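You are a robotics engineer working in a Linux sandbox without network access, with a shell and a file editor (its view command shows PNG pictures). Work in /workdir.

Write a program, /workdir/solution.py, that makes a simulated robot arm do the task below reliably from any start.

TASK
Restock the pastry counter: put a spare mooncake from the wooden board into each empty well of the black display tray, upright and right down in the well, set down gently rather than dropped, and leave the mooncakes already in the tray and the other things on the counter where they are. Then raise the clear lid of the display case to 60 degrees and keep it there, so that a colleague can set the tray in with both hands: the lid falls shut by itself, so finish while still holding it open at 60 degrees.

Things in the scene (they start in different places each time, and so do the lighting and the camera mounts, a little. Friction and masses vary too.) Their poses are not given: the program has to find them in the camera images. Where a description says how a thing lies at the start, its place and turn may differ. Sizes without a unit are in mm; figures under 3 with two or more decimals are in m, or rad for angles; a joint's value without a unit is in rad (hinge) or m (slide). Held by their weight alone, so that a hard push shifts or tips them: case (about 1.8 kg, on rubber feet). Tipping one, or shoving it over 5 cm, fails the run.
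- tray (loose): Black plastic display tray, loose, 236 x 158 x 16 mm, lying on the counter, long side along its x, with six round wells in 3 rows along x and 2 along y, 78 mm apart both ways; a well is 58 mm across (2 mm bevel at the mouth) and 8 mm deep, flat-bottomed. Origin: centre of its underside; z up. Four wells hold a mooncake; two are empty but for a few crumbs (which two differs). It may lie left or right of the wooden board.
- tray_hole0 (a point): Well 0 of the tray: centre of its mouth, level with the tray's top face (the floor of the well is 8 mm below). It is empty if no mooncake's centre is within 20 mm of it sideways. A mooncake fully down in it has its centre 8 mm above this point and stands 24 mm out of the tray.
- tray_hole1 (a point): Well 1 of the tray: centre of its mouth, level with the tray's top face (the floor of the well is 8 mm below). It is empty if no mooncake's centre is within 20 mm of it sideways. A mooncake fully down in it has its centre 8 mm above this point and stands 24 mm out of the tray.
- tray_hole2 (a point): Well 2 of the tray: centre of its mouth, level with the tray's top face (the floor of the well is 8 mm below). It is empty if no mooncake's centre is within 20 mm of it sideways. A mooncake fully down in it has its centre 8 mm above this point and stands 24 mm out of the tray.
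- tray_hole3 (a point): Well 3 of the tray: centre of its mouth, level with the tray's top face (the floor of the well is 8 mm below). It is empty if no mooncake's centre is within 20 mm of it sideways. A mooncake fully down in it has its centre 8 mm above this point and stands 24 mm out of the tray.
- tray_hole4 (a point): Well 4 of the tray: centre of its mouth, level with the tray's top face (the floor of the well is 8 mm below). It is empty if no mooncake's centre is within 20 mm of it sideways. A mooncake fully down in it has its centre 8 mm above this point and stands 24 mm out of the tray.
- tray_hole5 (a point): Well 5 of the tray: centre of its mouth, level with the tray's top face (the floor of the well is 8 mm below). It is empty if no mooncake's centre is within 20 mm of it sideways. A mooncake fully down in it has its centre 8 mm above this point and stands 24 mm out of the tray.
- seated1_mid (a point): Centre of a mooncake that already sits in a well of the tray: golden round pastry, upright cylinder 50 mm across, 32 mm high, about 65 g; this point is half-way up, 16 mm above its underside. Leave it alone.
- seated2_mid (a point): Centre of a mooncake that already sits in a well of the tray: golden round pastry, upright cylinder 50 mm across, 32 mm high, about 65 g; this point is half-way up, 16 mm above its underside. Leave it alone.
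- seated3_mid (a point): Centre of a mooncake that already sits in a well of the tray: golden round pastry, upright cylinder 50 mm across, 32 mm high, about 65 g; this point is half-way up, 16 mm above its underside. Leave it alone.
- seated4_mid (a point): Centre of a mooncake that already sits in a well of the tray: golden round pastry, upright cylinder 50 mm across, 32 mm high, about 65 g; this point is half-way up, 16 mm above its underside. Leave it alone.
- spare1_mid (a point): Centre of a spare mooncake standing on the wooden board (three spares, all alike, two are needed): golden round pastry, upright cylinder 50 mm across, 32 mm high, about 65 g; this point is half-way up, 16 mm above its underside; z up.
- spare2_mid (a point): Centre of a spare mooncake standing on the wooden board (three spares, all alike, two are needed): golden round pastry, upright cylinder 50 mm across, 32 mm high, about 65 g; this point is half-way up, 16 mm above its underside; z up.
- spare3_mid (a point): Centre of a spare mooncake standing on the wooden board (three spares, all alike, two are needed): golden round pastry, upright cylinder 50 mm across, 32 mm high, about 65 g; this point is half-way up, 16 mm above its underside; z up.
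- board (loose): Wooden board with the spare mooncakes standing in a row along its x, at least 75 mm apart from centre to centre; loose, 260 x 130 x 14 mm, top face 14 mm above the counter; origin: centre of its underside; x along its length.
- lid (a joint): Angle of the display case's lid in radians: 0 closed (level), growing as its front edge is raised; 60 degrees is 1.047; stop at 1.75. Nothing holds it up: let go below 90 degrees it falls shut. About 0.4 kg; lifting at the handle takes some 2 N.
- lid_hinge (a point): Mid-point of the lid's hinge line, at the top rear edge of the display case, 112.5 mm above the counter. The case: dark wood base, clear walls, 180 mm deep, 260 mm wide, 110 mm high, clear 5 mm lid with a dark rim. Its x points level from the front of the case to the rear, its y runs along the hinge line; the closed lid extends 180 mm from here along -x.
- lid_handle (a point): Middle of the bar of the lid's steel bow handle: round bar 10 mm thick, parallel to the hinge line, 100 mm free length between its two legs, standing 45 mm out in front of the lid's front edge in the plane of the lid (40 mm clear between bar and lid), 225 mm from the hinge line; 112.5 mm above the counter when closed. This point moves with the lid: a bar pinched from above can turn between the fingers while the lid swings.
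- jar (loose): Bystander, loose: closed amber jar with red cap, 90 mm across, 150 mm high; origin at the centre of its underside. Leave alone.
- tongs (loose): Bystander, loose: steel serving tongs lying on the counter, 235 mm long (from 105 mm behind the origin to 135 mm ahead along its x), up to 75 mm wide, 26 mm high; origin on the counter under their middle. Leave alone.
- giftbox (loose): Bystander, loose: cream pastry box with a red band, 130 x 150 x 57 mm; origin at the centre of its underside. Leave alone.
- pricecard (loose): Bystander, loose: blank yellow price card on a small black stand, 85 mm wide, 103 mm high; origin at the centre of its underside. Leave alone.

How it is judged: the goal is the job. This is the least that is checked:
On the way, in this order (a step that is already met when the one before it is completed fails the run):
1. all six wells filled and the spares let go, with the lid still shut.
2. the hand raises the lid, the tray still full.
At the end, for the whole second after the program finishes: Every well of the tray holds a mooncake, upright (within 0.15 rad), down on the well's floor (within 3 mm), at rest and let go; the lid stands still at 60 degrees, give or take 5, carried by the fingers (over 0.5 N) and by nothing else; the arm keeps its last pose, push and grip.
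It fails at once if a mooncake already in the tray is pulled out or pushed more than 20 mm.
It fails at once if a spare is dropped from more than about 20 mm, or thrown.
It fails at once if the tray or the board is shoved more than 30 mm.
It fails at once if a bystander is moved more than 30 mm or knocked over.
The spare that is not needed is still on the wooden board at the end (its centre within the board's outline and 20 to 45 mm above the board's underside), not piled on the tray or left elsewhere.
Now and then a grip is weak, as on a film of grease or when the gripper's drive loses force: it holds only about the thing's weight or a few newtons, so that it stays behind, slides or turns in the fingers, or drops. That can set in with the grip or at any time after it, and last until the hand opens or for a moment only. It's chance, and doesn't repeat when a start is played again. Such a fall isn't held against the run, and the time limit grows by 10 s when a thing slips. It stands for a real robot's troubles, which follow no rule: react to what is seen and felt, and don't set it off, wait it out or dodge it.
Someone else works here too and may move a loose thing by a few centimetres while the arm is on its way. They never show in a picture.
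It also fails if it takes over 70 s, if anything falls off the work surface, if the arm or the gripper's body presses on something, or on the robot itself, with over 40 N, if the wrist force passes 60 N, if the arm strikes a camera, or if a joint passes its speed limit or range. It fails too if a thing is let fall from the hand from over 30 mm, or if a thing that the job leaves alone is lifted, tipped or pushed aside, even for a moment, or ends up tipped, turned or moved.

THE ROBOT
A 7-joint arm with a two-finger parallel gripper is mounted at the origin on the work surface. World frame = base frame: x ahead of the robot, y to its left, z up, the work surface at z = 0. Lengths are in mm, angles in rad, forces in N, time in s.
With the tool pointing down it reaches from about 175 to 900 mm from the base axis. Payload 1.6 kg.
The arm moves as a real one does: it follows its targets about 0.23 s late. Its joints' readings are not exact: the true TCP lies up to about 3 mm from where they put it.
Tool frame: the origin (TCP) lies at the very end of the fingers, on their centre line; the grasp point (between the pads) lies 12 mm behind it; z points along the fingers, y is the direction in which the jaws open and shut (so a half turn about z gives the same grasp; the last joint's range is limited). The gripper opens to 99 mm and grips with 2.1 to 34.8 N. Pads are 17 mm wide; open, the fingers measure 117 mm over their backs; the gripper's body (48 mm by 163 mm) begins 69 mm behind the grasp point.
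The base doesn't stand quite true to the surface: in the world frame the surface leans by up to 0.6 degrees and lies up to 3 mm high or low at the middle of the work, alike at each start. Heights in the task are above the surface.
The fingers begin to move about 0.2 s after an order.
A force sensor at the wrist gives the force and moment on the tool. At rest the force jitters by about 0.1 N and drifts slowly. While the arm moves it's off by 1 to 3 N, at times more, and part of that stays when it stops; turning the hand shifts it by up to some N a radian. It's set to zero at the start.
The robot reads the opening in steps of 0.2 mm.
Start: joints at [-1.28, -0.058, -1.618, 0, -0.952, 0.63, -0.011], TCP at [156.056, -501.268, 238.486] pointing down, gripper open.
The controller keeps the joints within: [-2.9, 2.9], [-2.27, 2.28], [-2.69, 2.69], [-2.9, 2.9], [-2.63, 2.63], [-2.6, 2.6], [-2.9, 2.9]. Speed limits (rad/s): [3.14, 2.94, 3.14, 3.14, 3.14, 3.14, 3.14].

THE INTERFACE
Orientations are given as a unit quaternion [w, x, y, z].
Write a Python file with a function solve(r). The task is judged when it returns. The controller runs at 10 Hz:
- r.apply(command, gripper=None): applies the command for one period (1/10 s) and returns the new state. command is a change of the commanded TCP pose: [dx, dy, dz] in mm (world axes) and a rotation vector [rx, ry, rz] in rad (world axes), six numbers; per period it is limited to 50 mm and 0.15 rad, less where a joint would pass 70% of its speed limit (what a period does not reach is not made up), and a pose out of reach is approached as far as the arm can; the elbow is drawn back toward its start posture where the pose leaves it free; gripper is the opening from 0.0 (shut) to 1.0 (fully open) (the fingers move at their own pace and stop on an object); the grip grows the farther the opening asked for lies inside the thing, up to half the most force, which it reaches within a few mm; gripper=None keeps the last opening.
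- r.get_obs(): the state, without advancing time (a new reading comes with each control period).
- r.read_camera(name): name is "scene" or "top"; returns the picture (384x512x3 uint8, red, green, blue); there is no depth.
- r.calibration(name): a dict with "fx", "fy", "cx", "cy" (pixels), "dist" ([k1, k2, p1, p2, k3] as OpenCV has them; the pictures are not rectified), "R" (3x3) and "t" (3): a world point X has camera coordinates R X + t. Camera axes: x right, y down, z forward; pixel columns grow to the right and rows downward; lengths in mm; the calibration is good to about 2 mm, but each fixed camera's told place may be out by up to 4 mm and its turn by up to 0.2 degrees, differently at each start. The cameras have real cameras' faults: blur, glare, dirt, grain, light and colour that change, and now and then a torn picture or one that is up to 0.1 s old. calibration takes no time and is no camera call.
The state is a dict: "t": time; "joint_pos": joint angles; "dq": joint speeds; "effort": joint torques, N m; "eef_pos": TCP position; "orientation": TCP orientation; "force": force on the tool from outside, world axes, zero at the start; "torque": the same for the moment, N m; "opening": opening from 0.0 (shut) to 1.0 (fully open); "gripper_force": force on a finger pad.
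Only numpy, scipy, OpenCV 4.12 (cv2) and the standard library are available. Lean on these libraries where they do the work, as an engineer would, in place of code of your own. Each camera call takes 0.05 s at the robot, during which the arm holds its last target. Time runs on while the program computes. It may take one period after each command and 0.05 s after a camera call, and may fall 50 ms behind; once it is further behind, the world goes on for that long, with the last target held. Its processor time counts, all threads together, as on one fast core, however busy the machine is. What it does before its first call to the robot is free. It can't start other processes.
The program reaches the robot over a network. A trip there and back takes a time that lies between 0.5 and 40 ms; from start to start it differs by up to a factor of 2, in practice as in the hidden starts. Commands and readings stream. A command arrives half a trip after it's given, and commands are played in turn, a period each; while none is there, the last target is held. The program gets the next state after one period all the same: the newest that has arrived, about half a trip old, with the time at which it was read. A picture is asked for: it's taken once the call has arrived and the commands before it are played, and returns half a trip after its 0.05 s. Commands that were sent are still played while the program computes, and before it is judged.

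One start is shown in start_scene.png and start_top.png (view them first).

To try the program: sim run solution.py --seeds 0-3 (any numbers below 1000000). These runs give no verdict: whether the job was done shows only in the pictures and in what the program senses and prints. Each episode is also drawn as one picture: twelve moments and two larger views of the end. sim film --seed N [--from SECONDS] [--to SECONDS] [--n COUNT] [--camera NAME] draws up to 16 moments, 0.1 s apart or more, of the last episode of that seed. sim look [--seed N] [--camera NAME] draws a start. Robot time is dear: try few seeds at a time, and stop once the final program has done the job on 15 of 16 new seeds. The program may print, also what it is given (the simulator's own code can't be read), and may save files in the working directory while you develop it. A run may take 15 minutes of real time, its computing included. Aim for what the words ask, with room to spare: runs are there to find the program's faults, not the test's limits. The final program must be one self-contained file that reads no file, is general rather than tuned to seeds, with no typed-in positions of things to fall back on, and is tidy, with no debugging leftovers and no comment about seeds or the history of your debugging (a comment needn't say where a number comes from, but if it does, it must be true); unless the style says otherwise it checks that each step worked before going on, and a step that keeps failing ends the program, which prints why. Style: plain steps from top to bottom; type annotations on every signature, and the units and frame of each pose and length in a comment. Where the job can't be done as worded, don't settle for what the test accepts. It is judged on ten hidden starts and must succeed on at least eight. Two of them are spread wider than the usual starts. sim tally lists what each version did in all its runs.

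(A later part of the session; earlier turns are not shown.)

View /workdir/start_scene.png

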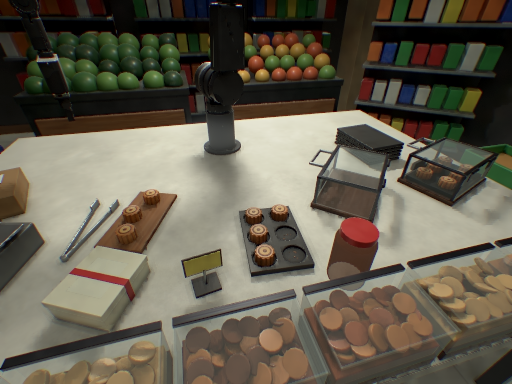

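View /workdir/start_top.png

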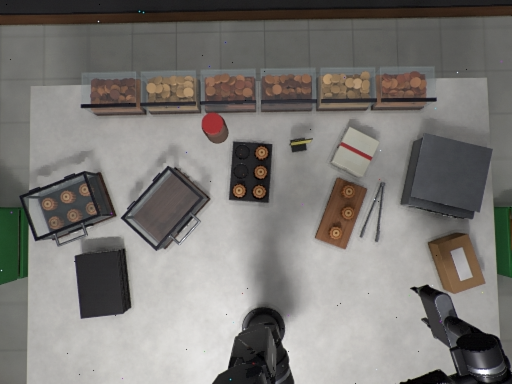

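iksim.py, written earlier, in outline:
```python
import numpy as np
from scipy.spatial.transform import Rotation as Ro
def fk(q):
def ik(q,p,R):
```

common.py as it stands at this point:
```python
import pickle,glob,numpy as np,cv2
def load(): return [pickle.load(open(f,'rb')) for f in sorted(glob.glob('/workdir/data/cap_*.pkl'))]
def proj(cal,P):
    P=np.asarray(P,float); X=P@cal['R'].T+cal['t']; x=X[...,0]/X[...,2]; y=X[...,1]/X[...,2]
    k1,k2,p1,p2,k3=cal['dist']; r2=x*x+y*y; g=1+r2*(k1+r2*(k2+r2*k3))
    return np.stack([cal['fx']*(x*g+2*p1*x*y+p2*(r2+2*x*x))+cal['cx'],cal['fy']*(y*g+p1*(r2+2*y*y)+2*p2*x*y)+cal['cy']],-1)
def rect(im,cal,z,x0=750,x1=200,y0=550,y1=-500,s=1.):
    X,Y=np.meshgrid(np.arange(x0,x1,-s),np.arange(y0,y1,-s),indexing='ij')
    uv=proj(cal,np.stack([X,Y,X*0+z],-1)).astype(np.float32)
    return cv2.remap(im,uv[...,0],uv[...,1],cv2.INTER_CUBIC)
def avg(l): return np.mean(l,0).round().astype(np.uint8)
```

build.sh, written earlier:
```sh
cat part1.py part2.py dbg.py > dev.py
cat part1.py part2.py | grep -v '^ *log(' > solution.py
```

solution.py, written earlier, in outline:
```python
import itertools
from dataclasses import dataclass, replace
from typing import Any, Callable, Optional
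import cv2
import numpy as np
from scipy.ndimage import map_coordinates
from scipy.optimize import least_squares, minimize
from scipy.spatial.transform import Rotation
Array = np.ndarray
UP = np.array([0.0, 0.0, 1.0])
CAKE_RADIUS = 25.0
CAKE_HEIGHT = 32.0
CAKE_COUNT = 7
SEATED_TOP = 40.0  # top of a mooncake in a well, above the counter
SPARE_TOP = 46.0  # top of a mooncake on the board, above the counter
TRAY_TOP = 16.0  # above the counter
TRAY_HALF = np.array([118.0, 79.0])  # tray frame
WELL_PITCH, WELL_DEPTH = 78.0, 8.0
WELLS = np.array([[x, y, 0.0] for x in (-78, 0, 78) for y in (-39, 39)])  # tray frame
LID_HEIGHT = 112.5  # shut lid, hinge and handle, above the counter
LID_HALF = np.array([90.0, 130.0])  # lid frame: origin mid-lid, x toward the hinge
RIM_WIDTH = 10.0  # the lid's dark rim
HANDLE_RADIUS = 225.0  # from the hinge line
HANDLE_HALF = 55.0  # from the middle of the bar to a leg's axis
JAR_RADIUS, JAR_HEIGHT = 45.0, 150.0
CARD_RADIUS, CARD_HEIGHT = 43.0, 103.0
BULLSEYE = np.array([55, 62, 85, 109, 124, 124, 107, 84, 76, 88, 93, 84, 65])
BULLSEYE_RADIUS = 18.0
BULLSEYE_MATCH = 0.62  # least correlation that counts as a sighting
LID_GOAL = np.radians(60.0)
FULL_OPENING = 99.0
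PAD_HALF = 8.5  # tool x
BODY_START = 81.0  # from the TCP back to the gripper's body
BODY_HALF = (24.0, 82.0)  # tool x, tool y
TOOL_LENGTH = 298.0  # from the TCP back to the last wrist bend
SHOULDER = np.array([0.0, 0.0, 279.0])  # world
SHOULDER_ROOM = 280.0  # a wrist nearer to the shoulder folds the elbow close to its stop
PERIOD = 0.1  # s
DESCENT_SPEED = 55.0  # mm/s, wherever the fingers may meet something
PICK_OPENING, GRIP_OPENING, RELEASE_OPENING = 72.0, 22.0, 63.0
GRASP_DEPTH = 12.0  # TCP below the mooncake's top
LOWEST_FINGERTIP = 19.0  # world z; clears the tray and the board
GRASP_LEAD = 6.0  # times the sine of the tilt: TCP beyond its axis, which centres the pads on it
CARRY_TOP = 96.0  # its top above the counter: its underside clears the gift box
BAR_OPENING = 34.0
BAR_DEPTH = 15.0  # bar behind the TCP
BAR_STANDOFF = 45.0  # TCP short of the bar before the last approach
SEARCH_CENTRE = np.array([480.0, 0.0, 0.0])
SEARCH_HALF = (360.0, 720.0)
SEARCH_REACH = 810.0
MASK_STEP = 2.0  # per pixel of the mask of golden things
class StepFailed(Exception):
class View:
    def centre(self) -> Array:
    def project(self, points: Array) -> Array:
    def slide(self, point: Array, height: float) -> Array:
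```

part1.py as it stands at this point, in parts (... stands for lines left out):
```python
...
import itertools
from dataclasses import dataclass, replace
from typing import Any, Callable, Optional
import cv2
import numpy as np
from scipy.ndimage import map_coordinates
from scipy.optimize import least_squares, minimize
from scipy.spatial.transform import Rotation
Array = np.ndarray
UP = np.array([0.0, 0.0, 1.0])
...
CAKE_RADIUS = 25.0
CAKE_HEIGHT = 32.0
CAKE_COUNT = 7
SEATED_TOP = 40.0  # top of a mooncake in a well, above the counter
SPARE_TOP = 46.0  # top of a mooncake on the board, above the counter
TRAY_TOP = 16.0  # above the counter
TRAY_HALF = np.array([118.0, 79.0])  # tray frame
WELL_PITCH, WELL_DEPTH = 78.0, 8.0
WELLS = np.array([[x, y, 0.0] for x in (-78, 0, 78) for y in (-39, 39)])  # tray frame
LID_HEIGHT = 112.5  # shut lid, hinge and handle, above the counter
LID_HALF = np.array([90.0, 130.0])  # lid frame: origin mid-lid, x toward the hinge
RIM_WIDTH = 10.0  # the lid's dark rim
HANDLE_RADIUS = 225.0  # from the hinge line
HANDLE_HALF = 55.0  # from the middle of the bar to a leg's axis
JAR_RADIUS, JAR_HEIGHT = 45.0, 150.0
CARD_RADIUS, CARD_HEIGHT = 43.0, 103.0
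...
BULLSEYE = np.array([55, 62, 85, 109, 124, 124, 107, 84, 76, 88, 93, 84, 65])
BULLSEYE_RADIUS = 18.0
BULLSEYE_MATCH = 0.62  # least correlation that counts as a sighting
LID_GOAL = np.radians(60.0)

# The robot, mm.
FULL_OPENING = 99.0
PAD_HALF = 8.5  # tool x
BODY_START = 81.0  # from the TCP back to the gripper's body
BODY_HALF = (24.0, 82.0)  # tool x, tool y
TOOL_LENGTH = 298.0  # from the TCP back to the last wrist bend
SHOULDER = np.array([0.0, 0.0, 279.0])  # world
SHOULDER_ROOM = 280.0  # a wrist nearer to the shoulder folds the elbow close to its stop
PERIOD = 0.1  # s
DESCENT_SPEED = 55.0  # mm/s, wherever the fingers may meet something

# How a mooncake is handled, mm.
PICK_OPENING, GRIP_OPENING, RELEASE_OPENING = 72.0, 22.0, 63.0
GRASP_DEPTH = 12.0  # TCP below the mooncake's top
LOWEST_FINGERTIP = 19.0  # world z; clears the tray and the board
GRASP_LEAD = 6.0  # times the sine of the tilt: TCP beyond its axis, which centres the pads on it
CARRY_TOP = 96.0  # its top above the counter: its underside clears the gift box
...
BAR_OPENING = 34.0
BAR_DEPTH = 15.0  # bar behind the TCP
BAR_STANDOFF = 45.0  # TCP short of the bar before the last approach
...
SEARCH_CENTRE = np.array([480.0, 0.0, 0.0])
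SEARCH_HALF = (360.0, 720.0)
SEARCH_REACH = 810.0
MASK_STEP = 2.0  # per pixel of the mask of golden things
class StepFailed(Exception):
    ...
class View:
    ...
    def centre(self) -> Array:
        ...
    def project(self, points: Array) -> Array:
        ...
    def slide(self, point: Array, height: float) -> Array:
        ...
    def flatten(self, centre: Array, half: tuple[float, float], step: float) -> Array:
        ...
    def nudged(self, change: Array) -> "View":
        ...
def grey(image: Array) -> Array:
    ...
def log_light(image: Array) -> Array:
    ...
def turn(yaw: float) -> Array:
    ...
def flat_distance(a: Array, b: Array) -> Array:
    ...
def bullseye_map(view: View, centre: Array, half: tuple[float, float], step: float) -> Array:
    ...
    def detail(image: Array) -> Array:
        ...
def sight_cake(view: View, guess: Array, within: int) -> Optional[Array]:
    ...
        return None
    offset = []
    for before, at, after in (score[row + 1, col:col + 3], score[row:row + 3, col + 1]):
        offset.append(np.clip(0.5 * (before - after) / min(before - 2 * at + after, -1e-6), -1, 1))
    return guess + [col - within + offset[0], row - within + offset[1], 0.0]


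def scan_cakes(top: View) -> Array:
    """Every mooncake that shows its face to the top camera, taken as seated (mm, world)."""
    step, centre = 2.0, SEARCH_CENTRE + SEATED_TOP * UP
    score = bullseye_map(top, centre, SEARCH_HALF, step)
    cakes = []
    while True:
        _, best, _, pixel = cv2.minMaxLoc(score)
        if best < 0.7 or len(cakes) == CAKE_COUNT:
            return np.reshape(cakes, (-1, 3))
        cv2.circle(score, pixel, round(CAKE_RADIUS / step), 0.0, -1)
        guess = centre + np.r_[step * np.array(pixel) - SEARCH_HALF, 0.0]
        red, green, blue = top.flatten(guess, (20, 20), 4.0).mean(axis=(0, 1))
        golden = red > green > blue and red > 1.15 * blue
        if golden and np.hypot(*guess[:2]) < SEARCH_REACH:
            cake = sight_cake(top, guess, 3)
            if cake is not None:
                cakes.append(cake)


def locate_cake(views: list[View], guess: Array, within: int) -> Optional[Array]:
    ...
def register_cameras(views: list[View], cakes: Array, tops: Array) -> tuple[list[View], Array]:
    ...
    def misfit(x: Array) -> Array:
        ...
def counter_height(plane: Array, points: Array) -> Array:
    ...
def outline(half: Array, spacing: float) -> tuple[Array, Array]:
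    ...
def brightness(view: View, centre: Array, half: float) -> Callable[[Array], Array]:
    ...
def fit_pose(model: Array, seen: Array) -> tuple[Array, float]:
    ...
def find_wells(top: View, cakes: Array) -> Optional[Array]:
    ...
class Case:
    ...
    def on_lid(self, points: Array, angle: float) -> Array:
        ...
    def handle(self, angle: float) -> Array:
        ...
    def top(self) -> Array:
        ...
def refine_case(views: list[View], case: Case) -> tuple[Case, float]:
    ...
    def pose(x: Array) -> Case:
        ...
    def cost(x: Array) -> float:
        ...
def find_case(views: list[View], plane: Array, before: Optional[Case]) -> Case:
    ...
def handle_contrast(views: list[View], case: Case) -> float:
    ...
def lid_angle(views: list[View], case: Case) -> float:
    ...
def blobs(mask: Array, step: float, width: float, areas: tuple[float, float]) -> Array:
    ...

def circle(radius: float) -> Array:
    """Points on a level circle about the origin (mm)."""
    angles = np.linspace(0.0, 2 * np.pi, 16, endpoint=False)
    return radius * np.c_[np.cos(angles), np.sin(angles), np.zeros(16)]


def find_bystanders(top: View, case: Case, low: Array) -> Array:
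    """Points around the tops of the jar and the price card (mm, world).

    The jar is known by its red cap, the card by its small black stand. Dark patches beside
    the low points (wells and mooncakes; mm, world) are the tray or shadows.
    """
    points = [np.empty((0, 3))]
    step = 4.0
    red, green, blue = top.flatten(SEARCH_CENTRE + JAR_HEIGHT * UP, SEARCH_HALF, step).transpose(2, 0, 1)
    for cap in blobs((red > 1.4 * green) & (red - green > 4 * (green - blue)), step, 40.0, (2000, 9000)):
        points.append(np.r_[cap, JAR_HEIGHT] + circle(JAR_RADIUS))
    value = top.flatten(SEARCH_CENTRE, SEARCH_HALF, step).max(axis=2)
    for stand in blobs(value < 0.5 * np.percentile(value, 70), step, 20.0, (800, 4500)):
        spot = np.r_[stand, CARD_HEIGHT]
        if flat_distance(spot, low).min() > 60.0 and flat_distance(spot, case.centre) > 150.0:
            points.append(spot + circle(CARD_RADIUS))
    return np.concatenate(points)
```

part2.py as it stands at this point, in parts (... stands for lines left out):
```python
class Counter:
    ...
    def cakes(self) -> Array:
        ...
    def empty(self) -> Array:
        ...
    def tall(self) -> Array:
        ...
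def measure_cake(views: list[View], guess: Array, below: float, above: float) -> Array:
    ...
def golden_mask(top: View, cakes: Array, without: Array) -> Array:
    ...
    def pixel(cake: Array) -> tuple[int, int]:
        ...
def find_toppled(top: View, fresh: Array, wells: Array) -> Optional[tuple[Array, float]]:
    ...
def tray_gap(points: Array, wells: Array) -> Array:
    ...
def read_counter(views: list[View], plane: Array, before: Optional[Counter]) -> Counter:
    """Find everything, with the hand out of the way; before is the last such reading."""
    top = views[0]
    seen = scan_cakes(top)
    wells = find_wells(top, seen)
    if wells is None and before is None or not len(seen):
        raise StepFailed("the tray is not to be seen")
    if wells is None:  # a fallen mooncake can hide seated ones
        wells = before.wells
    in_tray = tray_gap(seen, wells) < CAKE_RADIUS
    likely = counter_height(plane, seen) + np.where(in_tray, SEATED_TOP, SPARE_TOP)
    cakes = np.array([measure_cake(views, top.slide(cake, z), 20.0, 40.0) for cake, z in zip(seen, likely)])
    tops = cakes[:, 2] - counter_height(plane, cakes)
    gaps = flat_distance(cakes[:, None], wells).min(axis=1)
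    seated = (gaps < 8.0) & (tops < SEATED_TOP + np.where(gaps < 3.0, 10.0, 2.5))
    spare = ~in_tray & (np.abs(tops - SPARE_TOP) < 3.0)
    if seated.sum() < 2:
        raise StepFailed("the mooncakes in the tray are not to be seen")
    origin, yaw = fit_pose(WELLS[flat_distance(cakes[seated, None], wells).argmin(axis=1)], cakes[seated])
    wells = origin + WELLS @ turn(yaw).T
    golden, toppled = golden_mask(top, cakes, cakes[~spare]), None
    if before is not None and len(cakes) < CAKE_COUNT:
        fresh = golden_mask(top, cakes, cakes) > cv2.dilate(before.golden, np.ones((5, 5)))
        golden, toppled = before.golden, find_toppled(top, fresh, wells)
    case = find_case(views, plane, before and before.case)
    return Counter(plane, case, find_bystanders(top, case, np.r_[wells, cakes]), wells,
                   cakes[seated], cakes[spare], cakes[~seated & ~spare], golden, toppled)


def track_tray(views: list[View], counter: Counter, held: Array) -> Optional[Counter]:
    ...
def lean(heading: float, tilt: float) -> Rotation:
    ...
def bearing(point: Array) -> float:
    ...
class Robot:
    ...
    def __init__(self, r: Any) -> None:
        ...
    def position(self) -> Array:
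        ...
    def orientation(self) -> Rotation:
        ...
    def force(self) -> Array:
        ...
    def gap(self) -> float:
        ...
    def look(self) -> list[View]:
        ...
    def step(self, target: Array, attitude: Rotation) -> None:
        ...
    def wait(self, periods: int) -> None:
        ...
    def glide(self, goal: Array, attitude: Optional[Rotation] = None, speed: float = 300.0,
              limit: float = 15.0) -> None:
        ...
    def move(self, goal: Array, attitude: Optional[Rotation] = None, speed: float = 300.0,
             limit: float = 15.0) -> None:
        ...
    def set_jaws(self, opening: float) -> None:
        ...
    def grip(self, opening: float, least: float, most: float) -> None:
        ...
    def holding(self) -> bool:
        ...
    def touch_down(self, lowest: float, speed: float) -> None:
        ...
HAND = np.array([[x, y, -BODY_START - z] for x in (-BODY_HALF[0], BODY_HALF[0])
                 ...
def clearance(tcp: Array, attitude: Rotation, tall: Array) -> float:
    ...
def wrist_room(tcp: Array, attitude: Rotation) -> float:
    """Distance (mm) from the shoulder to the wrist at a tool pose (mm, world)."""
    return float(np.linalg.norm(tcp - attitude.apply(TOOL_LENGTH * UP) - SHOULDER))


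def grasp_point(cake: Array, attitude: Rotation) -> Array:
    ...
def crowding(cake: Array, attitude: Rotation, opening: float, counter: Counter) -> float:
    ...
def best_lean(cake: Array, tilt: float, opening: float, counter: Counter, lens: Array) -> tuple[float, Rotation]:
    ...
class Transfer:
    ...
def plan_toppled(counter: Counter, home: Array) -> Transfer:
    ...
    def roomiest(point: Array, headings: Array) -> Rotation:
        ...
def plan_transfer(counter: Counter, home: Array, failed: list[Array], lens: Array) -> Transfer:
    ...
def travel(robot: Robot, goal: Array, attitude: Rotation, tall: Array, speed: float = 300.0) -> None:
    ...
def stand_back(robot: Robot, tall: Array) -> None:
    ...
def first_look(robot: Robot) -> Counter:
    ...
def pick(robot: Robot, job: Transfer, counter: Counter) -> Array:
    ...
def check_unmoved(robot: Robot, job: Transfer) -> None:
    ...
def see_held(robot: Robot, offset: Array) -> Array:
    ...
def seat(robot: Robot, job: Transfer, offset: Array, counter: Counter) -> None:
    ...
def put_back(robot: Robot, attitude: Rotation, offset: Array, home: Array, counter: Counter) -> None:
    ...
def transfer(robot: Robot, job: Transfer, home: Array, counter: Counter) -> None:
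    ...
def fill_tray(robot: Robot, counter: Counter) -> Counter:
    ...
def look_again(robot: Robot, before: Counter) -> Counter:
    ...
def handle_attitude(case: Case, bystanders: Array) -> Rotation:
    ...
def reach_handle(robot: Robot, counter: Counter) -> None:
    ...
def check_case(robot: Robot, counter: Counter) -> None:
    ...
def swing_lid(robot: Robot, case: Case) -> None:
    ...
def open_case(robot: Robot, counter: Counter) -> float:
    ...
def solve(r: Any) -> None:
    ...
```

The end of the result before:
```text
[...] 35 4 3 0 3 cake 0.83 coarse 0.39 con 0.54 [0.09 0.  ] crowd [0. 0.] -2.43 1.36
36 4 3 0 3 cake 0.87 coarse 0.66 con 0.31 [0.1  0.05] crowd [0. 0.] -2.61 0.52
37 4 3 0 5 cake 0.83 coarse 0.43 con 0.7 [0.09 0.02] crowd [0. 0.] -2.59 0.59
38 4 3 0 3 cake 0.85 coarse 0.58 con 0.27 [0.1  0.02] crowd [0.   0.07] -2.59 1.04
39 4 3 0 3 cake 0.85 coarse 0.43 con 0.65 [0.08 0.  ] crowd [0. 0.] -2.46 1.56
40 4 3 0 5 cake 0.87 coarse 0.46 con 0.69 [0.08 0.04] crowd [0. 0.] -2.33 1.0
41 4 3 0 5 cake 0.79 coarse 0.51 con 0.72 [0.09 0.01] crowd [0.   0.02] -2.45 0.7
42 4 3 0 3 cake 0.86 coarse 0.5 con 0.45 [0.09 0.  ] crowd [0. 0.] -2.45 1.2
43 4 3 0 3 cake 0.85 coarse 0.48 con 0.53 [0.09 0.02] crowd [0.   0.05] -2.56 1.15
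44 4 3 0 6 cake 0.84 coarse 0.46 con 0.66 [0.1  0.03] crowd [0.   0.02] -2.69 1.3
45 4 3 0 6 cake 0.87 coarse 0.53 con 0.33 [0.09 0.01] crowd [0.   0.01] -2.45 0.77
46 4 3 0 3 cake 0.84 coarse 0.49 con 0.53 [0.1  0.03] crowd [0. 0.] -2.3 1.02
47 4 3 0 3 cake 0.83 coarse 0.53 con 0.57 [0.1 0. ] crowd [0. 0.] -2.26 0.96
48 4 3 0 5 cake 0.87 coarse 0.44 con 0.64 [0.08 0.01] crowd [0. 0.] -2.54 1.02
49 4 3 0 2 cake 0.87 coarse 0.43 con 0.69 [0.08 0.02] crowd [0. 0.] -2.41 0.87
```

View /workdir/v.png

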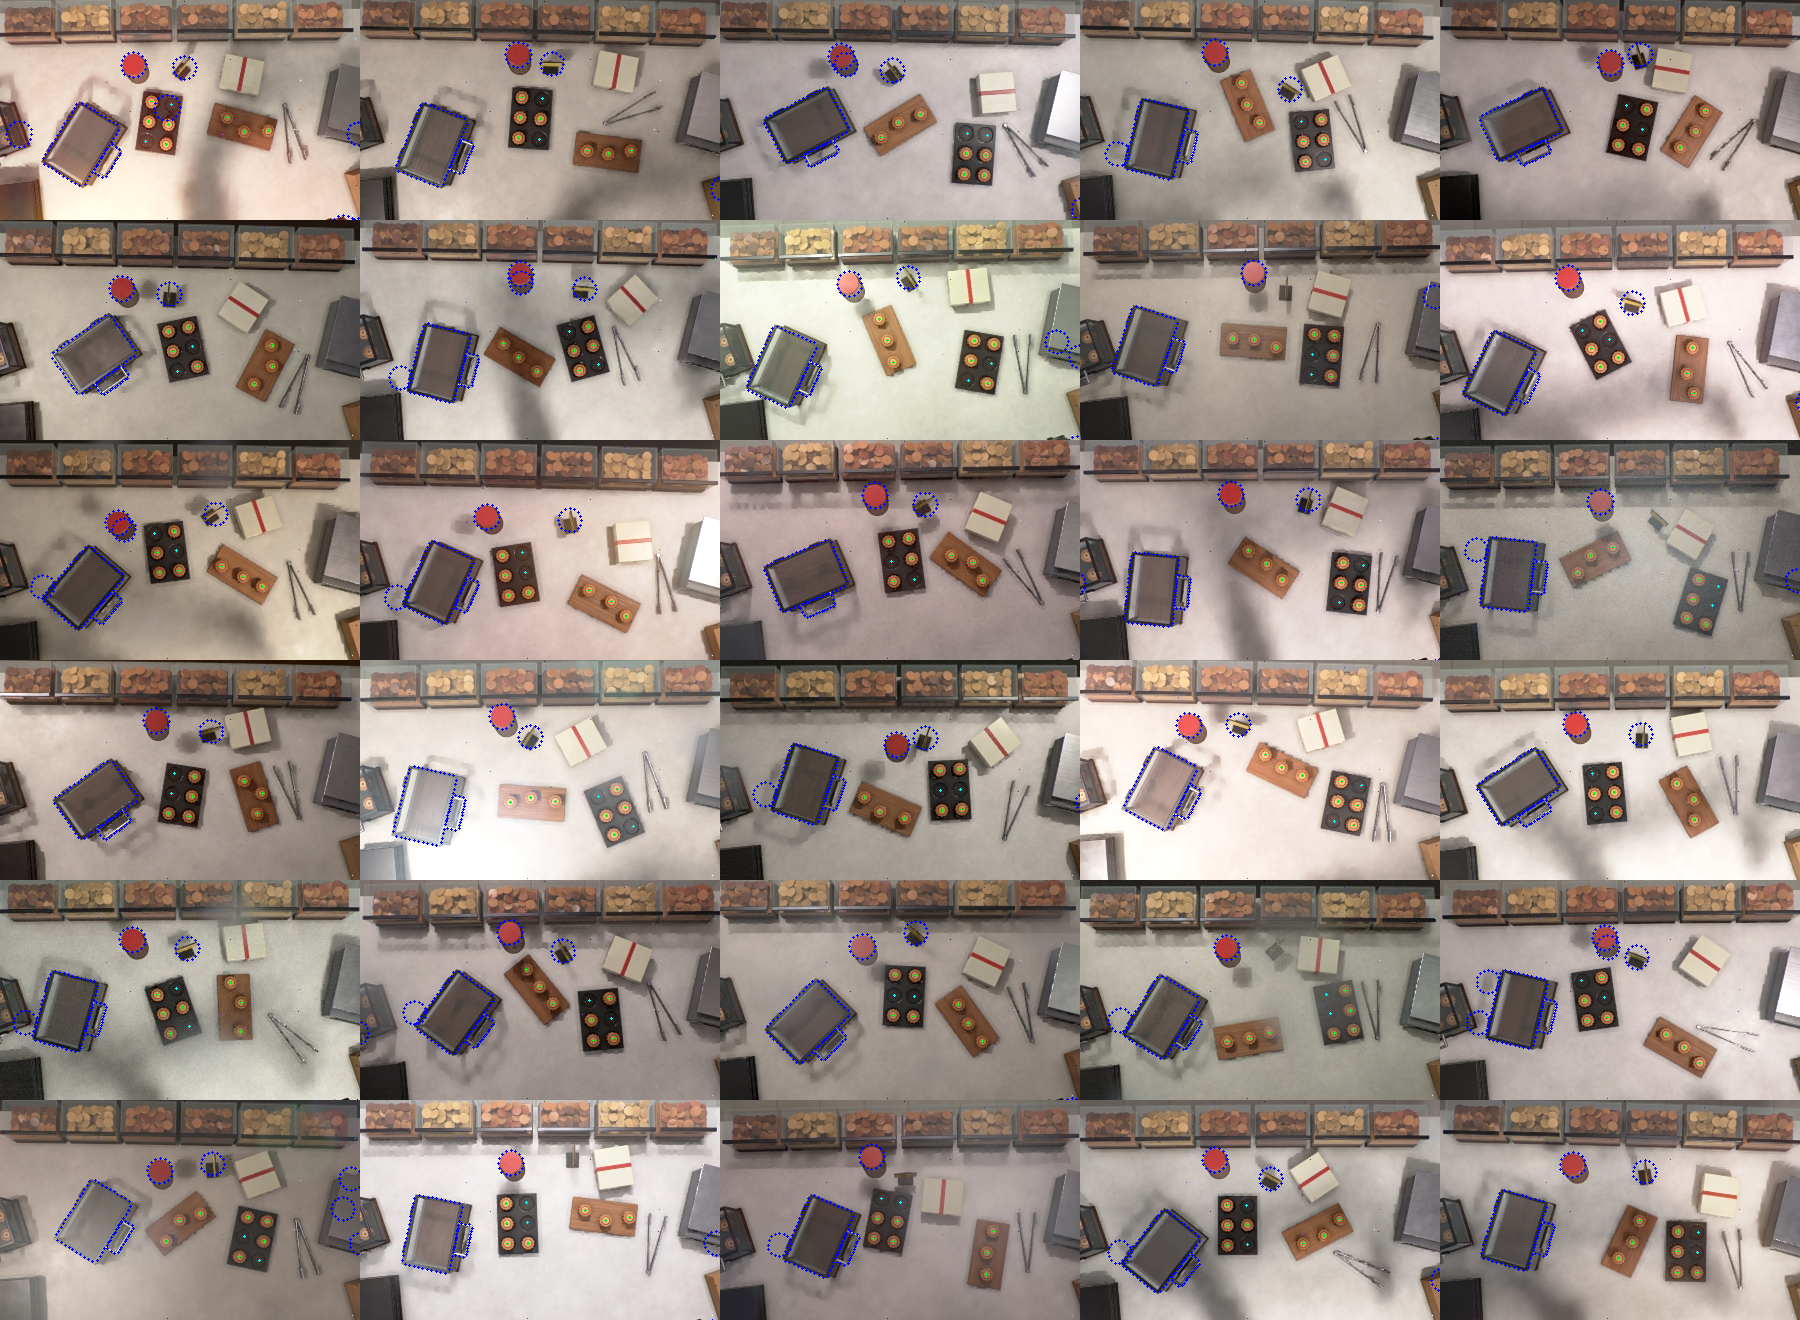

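```bash
cd /workdir; cat > t9.py <<'E'
from solution import *
import iksim
rng=np.random.default_rng(0);X=[]
for i in range(260):
    b=rng.uniform(-.9,.7);r=rng.uniform(350,560);h=b+rng.uniform(-.9,.9);t=rng.choice([.5,.62,.74]);z=rng.choice([28,28,90])
    A=lean(h,t)
    if i%4==0: A=lean(b+rng.uniform(-.4,1.),t)*Rotation.from_rotvec(np.pi/2*UP); z=rng.choice([100,150])
    p=np.array([r*np.cos(b),r*np.sin(b),z]);q=iksim.ik(iksim.Q0,p,A.as_matrix())
    X.append([q[2],q[6],h-b,i%4==0,*[np.linalg.norm(p-A.apply(L*UP)-SHOULDER) for L in(298,360,430)],*[np.linalg.norm(p-A.apply(298*UP)+d*UP-SHOULDER) for d in(60,120)],t,np.hypot(*(p-A.apply(298*UP))[:2]),(p-A.apply(298*UP))[2]])
X=np.array(X);np.save('X.npy',X)
for k in range(4,9):
    bad=X[:,0]<-2.62; th=X[bad,k].max(); print(k,np.corrcoef(X[:,0],X[:,k])[0,1].round(3),th.round(),(X[:,k]>th).mean())
m=(X[:,4]>275)&(X[:,0]<-2.6);print(X[m].round(2))
E
python3 t9.py; cat > t10.py <<'E'
from solution import *
from common import load
exec(open('t8.py').read().split('class R:')[1].split('out=[]')[0].join(['class R:','']))
A=[];B=[];T=[]
for d in load():
    rb=Robot(R(d)); c=first_look(rb); V=rb.views
    A.append([max(bullseye_map(v,w,(4,4),1.).max() for w in c.wells[c.empty()]) for v in V])
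    m=bullseye_map(V[0],SEARCH_CENTRE+40*UP,SEARCH_HALF,2.)
    for k in c.cakes():
        u=np.rint(((V[0].slide(k,40.)-SEARCH_CENTRE)[:2]+SEARCH_HALF)/2).astype(int); T.append(m[u[1]-1:u[1]+2,u[0]-1:u[0]+2].max()); cv2.circle(m,tuple(u.tolist()),12,0,-1)
    while 1:
        _,b,_,p=cv2.minMaxLoc(m);cv2.circle(m,p,12,0,-1);g=SEARCH_CENTRE+np.r_[2*np.array(p)-SEARCH_HALF,40]
        r_,g_,b_=V[0].flatten(g,(20,20),4.).mean(axis=(0,1))
        if r_>g_>b_ and r_>1.15*b_ and np.hypot(*g[:2])<810: B.append((round(b,2),*g[:2]));break
    T.append(2+min((lambda x:x[0]/x[2])(V[0].flatten(k,(20,20),4.).mean(axis=(0,1))) for k in c.cakes()))
print(np.max(A,0),sorted(B)[-6:],np.sort(T)[:5],np.sort([t-2 for t in T if t>2])[:5])
E
python3 t10.py
```

```text
4 0.89 335.0 0.4230769230769231
5 0.926 304.0 0.4846153846153846
6 0.934 311.0 0.4307692307692308
7 0.927 334.0 0.47692307692307695
8 0.947 345.0 0.5615384615384615
[[-2.6100e+00 -6.5000e-01  8.0000e-02  0.0000e+00  3.0486e+02  2.6231e+02
   2.2539e+02  3.0467e+02  3.1609e+02  7.4000e-01  3.0329e+02  2.4806e+02]
 [-2.6600e+00  1.1100e+00 -3.6000e-01  0.0000e+00  2.9442e+02  2.7070e+02
   2.5959e+02  3.0661e+02  3.2945e+02  7.4000e-01  2.9278e+02  3.1006e+02]
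 [-2.6400e+00  1.0700e+00 -3.8000e-01  0.0000e+00  3.1375e+02  2.8743e+02
   2.7203e+02  3.1784e+02  3.3287e+02  6.2000e-01  3.1363e+02  2.7054e+02]
 [-2.6400e+00  1.3300e+00 -3.4000e-01  0.0000e+00  3.3220e+02  2.9630e+02
   2.6752e+02  3.3203e+02  3.4253e+02  7.4000e-01  3.3075e+02  2.4806e+02]
 [-2.7800e+00  1.1700e+00 -3.2000e-01  0.0000e+00  2.9222e+02  2.5623e+02
   2.2936e+02  2.9203e+02  3.0392e+02  7.4000e-01  2.9058e+02  2.4806e+02]
 [-2.6300e+00  1.3000e+00 -3.2000e-01  0.0000e+00  3.3457e+02  2.9774e+02
   2.6757e+02  3.3440e+02  3.4483e+02  7.4000e-01  3.3313e+02  2.4806e+02]
 [-2.6200e+00  1.3500e+00 -6.2000e-01  0.0000e+00  2.8677e+02  2.8326e+02
   2.9533e+02  3.0375e+02  3.3089e+02  6.2000e-01  2.8173e+02  3.3254e+02]
 [-2.6600e+00  1.6400e+00 -7.6000e-01  0.0000e+00  2.9613e+02  2.8739e+02
   2.9339e+02  3.0046e+02  3.1633e+02  6.2000e-01  2.9601e+02  2.7054e+02]
 [-2.7000e+00  1.6200e+00 -5.7000e-01  0.0000e+00  3.0744e+02  2.8336e+02
   2.7104e+02  3.0726e+02  3.1859e+02  7.4000e-01  3.0588e+02  2.4806e+02]
 [-2.6200e+00  1.7800e+00 -8.8000e-01  0.0000e+00  3.0024e+02  2.9676e+02
   3.0815e+02  3.0452e+02  3.2018e+02  6.2000e-01  3.0012e+02  2.7054e+02]
 [-2.7600e+00  1.5000e+00 -5.0000e-01  0.0000e+00  2.8936e+02  2.6209e+02
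   2.4689e+02  2.8916e+02  3.0117e+02  7.4000e-01  2.8770e+02  2.4806e+02]
 [-2.7500e+00  1.1700e+00 -4.6000e-01  0.0000e+00  2.7534e+02  2.5329e+02
   2.4542e+02  2.8000e+02  2.9696e+02  6.2000e-01  2.7521e+02  2.7054e+02]
 [-2.6600e+00  1.6900e+00 -6.2000e-01  0.0000e+00  3.1809e+02  2.9660e+02
   2.8687e+02  3.1791e+02  3.2887e+02  7.4000e-01  3.1658e+02  2.4806e+02]
 [-2.6100e+00  4.6000e-01 -1.4000e-01  0.0000e+00  3.0034e+02  2.6843e+02
   2.4659e+02  3.0461e+02  3.2027e+02  6.2000e-01  3.0022e+02  2.7054e+02]
 [-2.6400e+00  1.9300e+00 -8.6000e-01  0.0000e+00  3.1069e+02  3.0390e+02
   3.1127e+02  3.1051e+02  3.2172e+02  7.4000e-01  3.0915e+02  2.4806e+02]
 [-2.6200e+00  6.6000e-01 -1.8000e-01  0.0000e+00  2.9897e+02  2.6885e+02
   2.4943e+02  3.1098e+02  3.3352e+02  7.4000e-01  2.9735e+02  3.1006e+02]
 [-2.6300e+00  1.6700e+00 -5.7000e-01  0.0000e+00  3.1745e+02  2.9285e+02
   2.7937e+02  3.1727e+02  3.2825e+02  7.4000e-01  3.1594e+02  2.4806e+02]
 [-2.6300e+00 -1.7900e+00  6.5000e-01  0.0000e+00  2.9424e+02  2.7550e+02
   2.7033e+02  2.9405e+02  3.0586e+02  7.4000e-01  2.9261e+02  2.4806e+02]
 [-2.6400e+00  1.5800e+00 -6.9000e-01  0.0000e+00  3.0747e+02  2.9993e+02
   3.0664e+02  3.1916e+02  3.4116e+02  7.4000e-01  3.0589e+02  3.1006e+02]]
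[0.4236426  0.36881402] [(0.59, np.float64(178.0), np.float64(-466.0)), (0.59, np.float64(744.0), np.float64(82.0)), (0.61, np.float64(270.0), np.float64(-500.0)), (0.62, np.float64(128.0), np.float64(-108.0)), (0.62, np.float64(320.0), np.float64(220.0)), (0.63, np.float64(270.0), np.float64(-60.0))] [0.75437886 0.7793846  0.7877789  0.79619694 0.80428255] [1.2902555 1.3069968 1.3640978 1.4176016 1.509568 ]
```

```bash
cd /workdir; python3 - <<'E'
from solution import *
import pickle,glob,iksim
np.set_printoptions(precision=2,suppress=True,linewidth=200)
for f in sorted(glob.glob('data/run_*')):
    S=[a[0] for tag,t,a,v in pickle.load(open(f,'rb')) if tag=='step']
    s=min(S,key=lambda s:s['joint_pos'][2]);A=Rotation.from_quat(s['orientation'],scalar_first=True)
    print(s['eef_pos'].round(),s['joint_pos'],iksim.ik(s['joint_pos'],s['eef_pos'],A.as_matrix())[2].round(2),np.linalg.norm(s['eef_pos']-A.apply(298*UP)+120*UP-SHOULDER).round())
X=np.load('X.npy')
for th in(320,330,340,350): print(th,X[X[:,8]>th,0].min())
E
```

```text
[ 454. -168.   78.] [-0.85 -0.49 -2.49  0.78 -0.66  0.24 -1.45] -2.48 363.0
[456.  73.  34.] [ 0.24 -0.59 -2.57 -0.17 -0.7  -0.15  0.28] -2.59 312.0
[438. -29. 146.] [-0.09 -0.81 -2.43  0.02 -0.94  0.02 -0.02] -2.42 367.0
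[ 427. -166.   26.] [-0.1  -0.54 -2.59 -0.54 -0.68 -0.06  0.9 ] -2.66 314.0
[ 349. -286.   31.] [-1.09 -0.56 -2.57  0.62 -0.73  0.02 -1.12] -2.61 316.0
[474. -41.  29.] [ 0.26 -0.55 -2.67 -0.84 -0.6  -0.06  1.23] -2.78 299.0
[443. -68.  29.] [-0.47 -0.62 -2.6   0.5  -0.74 -0.07 -0.86] -2.62 303.0
[ 363. -329.   35.] [-1.08 -0.55 -2.63  0.78 -0.58 -0.04 -1.13] -2.67 312.0
[437.   3.  30.] [ 0.44 -0.54 -2.59 -0.68 -0.75  0.04  1.29] -2.69 312.0
[454. -40.  35.] [-0.18 -0.62 -2.58  0.15 -0.73 -0.15 -0.23] -2.57 307.0
[ 395. -184.   44.] [-1.08 -0.61 -2.64  0.85 -0.77  0.19 -1.62] -2.67 299.0
[473.  64.  35.] [ 0.19 -0.52 -2.53 -0.15 -0.67 -0.15  0.23] -2.55 326.0
[ 450. -237.   35.] [-0.67 -0.5  -2.59  0.52 -0.49 -0.12 -0.7 ] -2.61 324.0
[491. -41.  35.] [-0.21 -0.55 -2.6   0.32 -0.59 -0.22 -0.43] -2.61 307.0
320 -2.663028376742325
330 -2.6427859999188064
340 -2.6427859999188064
350 -2.598176731719973
```

```bash
cd /workdir; python3 - <<'E'
def rep(a,b):
    global s
    assert s.count(a)==1,(a,s.count(a)); s=s.replace(a,b)
s=open('part1.py').read()
rep('''SHOULDER = np.array([0.0, 0.0, 279.0])  # world
SHOULDER_ROOM = 280.0  # a wrist nearer to the shoulder folds the elbow close to its stop
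''','''COLUMN = np.array([0.0, 0.0, 160.0])  # world; a point in the arm's column, under the shoulder
WRIST_ROOM = 332.0  # a wrist nearer than this to that point folds the elbow close to its stop
''')
rep('''        red, green, blue = top.flatten(guess, (20, 20), 4.0).mean(axis=(0, 1))
        golden = red > green > blue and red > 1.15 * blue
        if golden and np.hypot''','''        if looks_golden(top, guess) and np.hypot''')
rep('''def scan_cakes(''','''def looks_golden(top: View, point: Array) -> bool:
    """Whether the picture has a pastry's colour around point (mm, world)."""
    red, green, blue = top.flatten(point, (20, 20), 4.0).mean(axis=(0, 1))
    return red > green > blue and red > 1.1 * blue


def scan_cakes(''')
rep("if best < 0.7 or","if best < BULLSEYE_MATCH + 0.06 or")
a=s.index("def find_bystanders")
s=s[:a]+'''def find_bystanders(top: View, known: Array) -> Array:
    """Points around the tops of the jar and the price card (mm, world).

    The jar is found by its red cap, the card by its small black stand. Patches beside the known
    points (mm, world) are other things or their shadows.
    """
    step = 4.0
    red, green, blue = top.flatten(SEARCH_CENTRE + JAR_HEIGHT * UP, SEARCH_HALF, step).transpose(2, 0, 1)
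    caps = blobs((red > 1.4 * green) & (red - green > 4 * (green - blue)), step, 40.0, (2000, 9000))
    value = top.flatten(SEARCH_CENTRE, SEARCH_HALF, step).max(axis=2)
    stands = blobs(value < 0.58 * np.percentile(value, 70), step, 20.0, (800, 4500))
    points = [np.empty((0, 3))]
    for spots, radius, height in ((caps, JAR_RADIUS, JAR_HEIGHT), (stands, CARD_RADIUS, CARD_HEIGHT)):
        points += [np.r_[spot, height] + circle(radius) for spot in spots
                   if flat_distance(spot, known[:, :2]).min() > 60.0]
    return np.concatenate(points)
'''
open('part1.py','w').write(s)
s=open('part2.py').read()
s=s.replace("SHOULDER_ROOM","WRIST_ROOM").replace("- SHOULDER)","- COLUMN)").replace("from the shoulder to the wrist","from the arm's column to the wrist")
rep("find_bystanders(top, case, np.r_[wells, cakes]), wells,\n                   cakes[seated]","find_bystanders(top, np.r_[wells, cakes, case.top()]), wells,\n                   cakes[seated]")
rep('''    in_tray = tray_gap''','''    for well in wells[flat_distance(wells[:, None], seen).min(axis=1) > 40.0]:  # empty, or in glare?
        cake = locate_cake(views, top.slide(well, SEATED_TOP + counter_height(plane, well)), 5)
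        if cake is not None and looks_golden(top, cake):
            seen = np.r_[seen, [top.slide(cake, SEATED_TOP)]]
    in_tray = tray_gap''')
rep("if wells is None and before is None or not len(seen):","if not len(seen) or (wells is None and before is None):")
open('part2.py','w').write(s)
E
sh build.sh; cat > t11.py <<'E'
from solution import *
from common import load
import iksim
exec(open('t8.py').read().split('class R:')[1].split('out=[]')[0].join(['class R:','']))
np.set_printoptions(precision=2,suppress=True,linewidth=200)
o=[]
for n,d in enumerate(load()):
    rb=Robot(R(d)); c=first_look(rb); V=rb.views; assert (len(c.seated),len(c.spares),len(c.strays))==(4,3,0)
    att=handle_attitude(c.case,c.bystanders); poses=[(c.case.handle(0),att),(c.case.handle(1.05),att)];cl=[];vis=[]
    for k in range(2):
        j=plan_transfer(c,None,[],V[0].centre()); w=c.wells[j.well]
        for p,a in((j.cake,j.picking),(w,j.placing)):
            poses.append((grasp_point(p,a),a)); cl.append(clearance(*poses[-1],c.tall()))
            face,sight=a.inv().apply([p-poses[-1][0],V[0].centre()-p]);vis.append(abs(face[0]-sight[0]*(81+face[2])/sight[2])-24)
        c=replace(c,seated=np.r_[c.seated,[w]],spares=c.spares[flat_distance(c.spares,j.cake)>1])
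    Q=np.array([iksim.ik(iksim.Q0,p,a.as_matrix()) for p,a in poses])
    o.append([Q[:,2].min(),abs(Q[:,6]).max(),min(cl),min(vis),np.arccos(-att.apply(UP)[2]),len(c.bystanders)/16])
o=np.array(o);print(np.sort(o,0)[[0,1,2,5,25,-3,-2,-1]])
E
python3 t11.py;  sim run dev.py --seeds 11,14-19 2>&1| grep -v -E 'hover|track|tilt|angle|held' | cut -c1-190
```

```text
[[ -2.75   0.78  27.22  20.44   0.6    2.  ]
 [ -2.66   0.78  30.63  21.94   0.6    2.  ]
 [ -2.66   0.81  31.2   22.74   0.6    3.  ]
 [ -2.63   1.    32.35  23.67   0.65   3.  ]
 [ -2.55   1.34  67.58  26.27   0.75   5.  ]
 [ -2.46   2.1  162.17  33.15   0.75   6.  ]
 [ -2.44   2.37 170.54  33.59   0.75   7.  ]
 [ -2.4    2.4  187.2   34.61   0.75   7.  ]]
seed 11: ran (55.89 s, 1.43 s of it while the program computed)
  peaks (forces smoothed over 0.04 s; joint_speed as a share of its limit): {'wrist_N': 7.35, 'joint_speed': 0.33}
  printed:
    0.0 counter 4 3 [] None [2 3]
    0.0 plan [ 452.9 -143.    46.5] 2 [3.  0.6 3.1] [-3.1  0.6 -3.1]
    6.5 gripped 49.53 17.4 [-0.2 -0.1  0.6]
    Moving a mooncake: it slipped out of the fingers.
    9.1 counter 4 3 [] None [2 3]
    9.1 plan [ 446.7 -235.    46.7] 3 [2.7 0.6 3.1] [-3.1  0.6 -3.1]
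    14.5 gripped 49.53 17.4 [-0.7  0.5  0.6]
    20.9 down [ 0.4 -0.1 -0.1] [-0.   0.4  0.8]
    24.4 counter 5 2 [] None [3]
    24.4 plan [ 516.3 -319.6   46.5] 3 [2.7 0.7 3.1] [-3.1  0.7 -3.1]
    30.4 gripped 49.53 17.4 [-0.7  0.3  1.2]
    37.8 down [ 0.1 -0.1  0.1] [-0.5  1.   2.6]
    41.3 counter 6 1 [] None []
    Six wells filled; 1 spare seen on the board.
    45.4 case [341.9 297.1 111.5] [341.8 296.8 111.5] 0.0
    47.6 case [341.9 297.1 111.5] [341.8 296.9 111.5] 0.0
    48.6 gripped 9.38 17.41 [ 0.6  2.4 -1.2]
    53.9 end [-0.   0.3  0.2] [-2.   0.3 -1. ] 9.38
    Holding the lid at 60.0 degrees.
    /workdir/data/run_216980769.pkl
seed 14: ran (45.4 s, 0.86 s of it while the program computed)
  peaks (forces smoothed over 0.04 s; joint_speed as a share of its limit): {'wrist_N': 7.28, 'joint_speed': 0.34}
  printed:
    0.0 counter 4 3 [] None [0 1]
    0.0 plan [ 585.7 -145.2   46.9] 0 [2.9 0.7 3.1] [-3.1  0.7 -3.1]
    6.5 gripped 49.53 17.4 [ 0.2 -0.2  0.5]
    12.6 down [-0.3 -0.  -1.2] [0.3 0.8 0.7]
    16.1 counter 5 2 [] None [1]
    16.1 plan [ 547.7 -229.1   47.1] 1 [2.8 0.7 3.1] [-2.9  0.7  3.1]
    21.8 gripped 49.53 17.4 [0.5 0.3 0.5]
    28.6 down [-0.6  0.4 -1.3] [ 1.2 -0.1  1.6]
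    32.1 counter 6 1 [] None []
    Six wells filled; 1 spare seen on the board.
    34.8 case [440.2 224.7 112.6] [440.2 224.7 112.6] -0.0
    37.0 case [440.2 224.7 112.6] [440.4 224.6 112.6] 0.0
    38.1 gripped 9.38 17.39 [ 0.1 -2.1 -1.6]
    43.4 end [-0.5  0.1 -0.1] [-3.2  0.7 -2.2] 9.38
    Holding the lid at 60.5 degrees.
    /workdir/data/run_216955717.pkl
seed 15: ran (47.13 s, 0.93 s of it while the program computed)
  peaks (forces smoothed over 0.04 s; joint_speed as a share of its limit): {'wrist_N': 7.33, 'joint_speed': 0.61}
  printed:
    0.0 counter 4 3 [] None [1 5]
    0.0 plan [ 435.3 -311.5   47.1] 5 [ 2.7  0.7 -3.1] [-3.1  0.7 -3.1]
    5.7 gripped 49.53 17.4 [-0.6  0.3  0.7]
    13.1 down [ 0.3 -0.4  0.6] [-0.9  0.3  2. ]
    16.6 counter 5 2 [] None [1]
    16.6 plan [ 341.6 -303.    47.3] 1 [2.9 0.6 3.1] [3.  0.6 3.1]
    22.6 gripped 49.53 17.4 [-0.8  0.   0.4]
    30.5 down [ 0.   0.1 -0.6] [-0.7 -0.1  0. ]
    34.0 counter 6 1 [] None []
    Six wells filled; 1 spare seen on the board.
    36.7 case [469.  255.8 110.8] [469.  255.8 110.8] -0.0
    38.9 case [469.  255.8 110.8] [468.9 255.9 110.8] -0.0
    40.0 gripped 9.38 17.4 [-0.   0.1 -1.1]
    45.2 end [-0.  -0.1  0. ] [ 0.4 -1.1 -1.7] 9.38
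    Holding the lid at 60.5 degrees.
    /workdir/data/run_216961247.pkl
seed 16: ran (48.83 s, 0.67 s of it while the program computed)
  peaks (forces smoothed over 0.04 s; joint_speed as a share of its limit): {'wrist_N': 9.03, 'joint_speed': 0.39}; upsets: ['case was moved 20 mm at 34.4 s']
  printed:
    0.0 counter 4 3 [] None [1 5]
    0.0 plan [ 581.9 -126.4   44.6] 5 [3.  0.7 3.1] [ 2.7  0.7 -3.1]
    6.3 gripped 49.53 17.4 [1.  0.7 1.3]
    12.4 down [-0.   0.1  0.4] [ 0.7 -0.2  2.8]
    15.7 counter 5 2 [] None [1]
    15.7 plan [530.9 -61.5  44.6] 1 [3.1 0.6 3.1] [3.1 0.6 3.1]
    21.1 gripped 49.53 17.4 [1.1 0.7 1.5]
    28.1 down [-0.6 -0.  -0.6] [1.  0.4 1.3]
    31.2 counter 6 1 [] None []
    Six wells filled; 1 spare seen on the board.
    35.3 case [444.3 221.6 110.6] [463.9 217.7 110.6] -0.0
    Raising the lid: the case has been moved.
    38.5 case [463.9 217.6 110.6] [463.9 217.6 110.6] -0.0
    40.7 case [463.9 217.6 110.6] [463.9 217.6 110.6] -0.0
    41.6 gripped 9.38 17.4 [ 0.8  0.  -1.8]
    47.0 end [-0. -0. -0.] [-0.9 -0.7 -1.4] 9.38
    Holding the lid at 60.5 degrees.
    /workdir/data/run_216972378.pkl
seed 17: ran (45.31 s, 0.87 s of it while the program computed)
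  peaks (forces smoothed over 0.04 s; joint_speed as a share of its limit): {'wrist_N': 7.9, 'joint_speed': 0.35}
  printed:
    0.0 counter 4 3 [] None [0 1]
    0.0 plan [ 576.1 -322.9   46.1] 1 [2.9 0.7 3.1] [3.  0.7 3.1]
    6.3 gripped 49.53 17.4 [-0.1 -0.2  0.5]
    12.8 down [0.  0.1 0.1] [ 0.  -1.5  2. ]
    16.4 counter 5 2 [] None [0]
    16.4 plan [ 486.9 -327.3   46.4] 0 [2.7 0.7 3.1] [3.1 0.7 3.1]
    21.8 gripped 49.53 17.4 [ 0.3 -0.2  0.8]
    28.8 down [-0.   0.5 -0. ] [ 0.4 -0.9  1.3]
    32.4 counter 6 1 [] None []
    Six wells filled; 1 spare seen on the board.
    35.0 case [405.3 183.4 110.9] [405.1 183.5 110.9] -0.0
    37.1 case [405.3 183.4 110.9] [405.1 183.5 110.9] -0.0
    38.1 gripped 9.38 17.39 [-0.9 -0.3  1.5]
    43.4 end [-0.5  0.  -0.1] [-1.7  0.5 -2.6] 9.38
    Holding the lid at 60.0 degrees.
    /workdir/data/run_217033805.pkl
seed 18: ran (51.73 s, 1.12 s of it while the program computed)
  peaks (forces smoothed over 0.04 s; joint_speed as a share of its limit): {'wrist_N': 7.99, 'joint_speed': 0.38}; upsets: ['case was moved 35 mm at 37.0 s']
  printed:
    0.0 counter 4 3 [] None [3 5]
    0.0 plan [ 610.9 -165.2   46. ] 3 [3.  0.7 3.1] [-2.9  0.7 -3.1]
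    6.4 gripped 49.53 17.4 [ 0.7 -1.3 -0. ]
    12.7 down [-0.3  0.5 -0.4] [ 1.3 -1.8  2.3]
    16.0 counter 5 2 [] None [0]
    16.0 plan [ 539.6 -230.3   46. ] 0 [ 2.8  0.7 -3.1] [-2.8  0.7 -3.1]
    21.6 gripped 49.53 17.4 [ 0.7 -0.8  0.3]
    28.6 down [0.  0.3 0.3] [ 1.3 -1.4  1.1]
    32.1 counter 6 1 [] None []
    Six wells filled; 1 spare seen on the board.
    36.3 case [416.9 285.3 111.4] [416.1 286.  111.4] -0.01
    38.3 case [416.9 285.3 111.4] [446.2 302.7 111.3] -0.0
    Raising the lid: the case has been moved.
    41.4 case [446.2 302.6 111.3] [446.1 302.9 111.3] -0.0
    43.5 case [446.2 302.6 111.3] [446.1 302.9 111.3] -0.0
    44.6 gripped 9.38 17.4 [ 0.8 -0.2 -1.6]
    49.9 end [ 0.2 -0.5 -0. ] [-1.7  0.2 -0.9] 9.38
    Holding the lid at 61.0 degrees.
    /workdir/data/run_217048868.pkl
seed 19: ran (44.74 s, 1.2 s of it while the program computed)
  peaks (forces smoothed over 0.04 s; joint_speed as a share of its limit): {'wrist_N': 6.8, 'joint_speed': 0.35}
  printed:
    0.0 counter 4 3 [] None [2 5]
    0.0 plan [ 427.1 -289.3   49.1] 2 [2.7 0.6 3.1] [-3.1  0.6  3.1]
    5.9 gripped 49.53 17.4 [-0.4  0.4  0.6]
    12.9 down [ 0.2  0.1 -0. ] [0.  0.2 0.4]
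    16.1 counter 5 2 [] None [5]
    16.1 plan [ 362.3 -228.5   49.4] 5 [3.  0.5 3.1] [3.1 0.5 3.1]
    21.8 gripped 49.53 17.4 [-0.  -0.   0.4]
    28.0 down [-0.1  0.1 -1.3] [-0.1  0.1  0.1]
    31.2 counter 6 1 [] None []
    Six wells filled; 1 spare seen on the board.
    34.3 case [509.7 204.8 111.7] [509.6 204.9 111.7] -0.0
    36.5 case [509.7 204.8 111.7] [509.7 204.9 111.7] -0.0
    37.5 gripped 9.38 17.39 [ 0.1  0.  -2.1]
    42.9 end [-0.2  0.1 -0. ] [-0.7 -1.2 -0.5] 9.38
    Holding the lid at 60.5 degrees.
    /workdir/data/run_217046855.pkl
seed 11 drawn, picture: /workdir/pics/film_72_11.png
seed 14 drawn, picture: /workdir/pics/film_72_14.png
seed 15 drawn, picture: /workdir/pics/film_72_15.png
seed 16 drawn, picture: /workdir/pics/film_72_16.png
seed 17 drawn, picture: /workdir/pics/film_72_17.png
seed 18 drawn, picture: /workdir/pics/film_72_18.png
seed 19 drawn, picture: /workdir/pics/film_72_19.png
7 run
```

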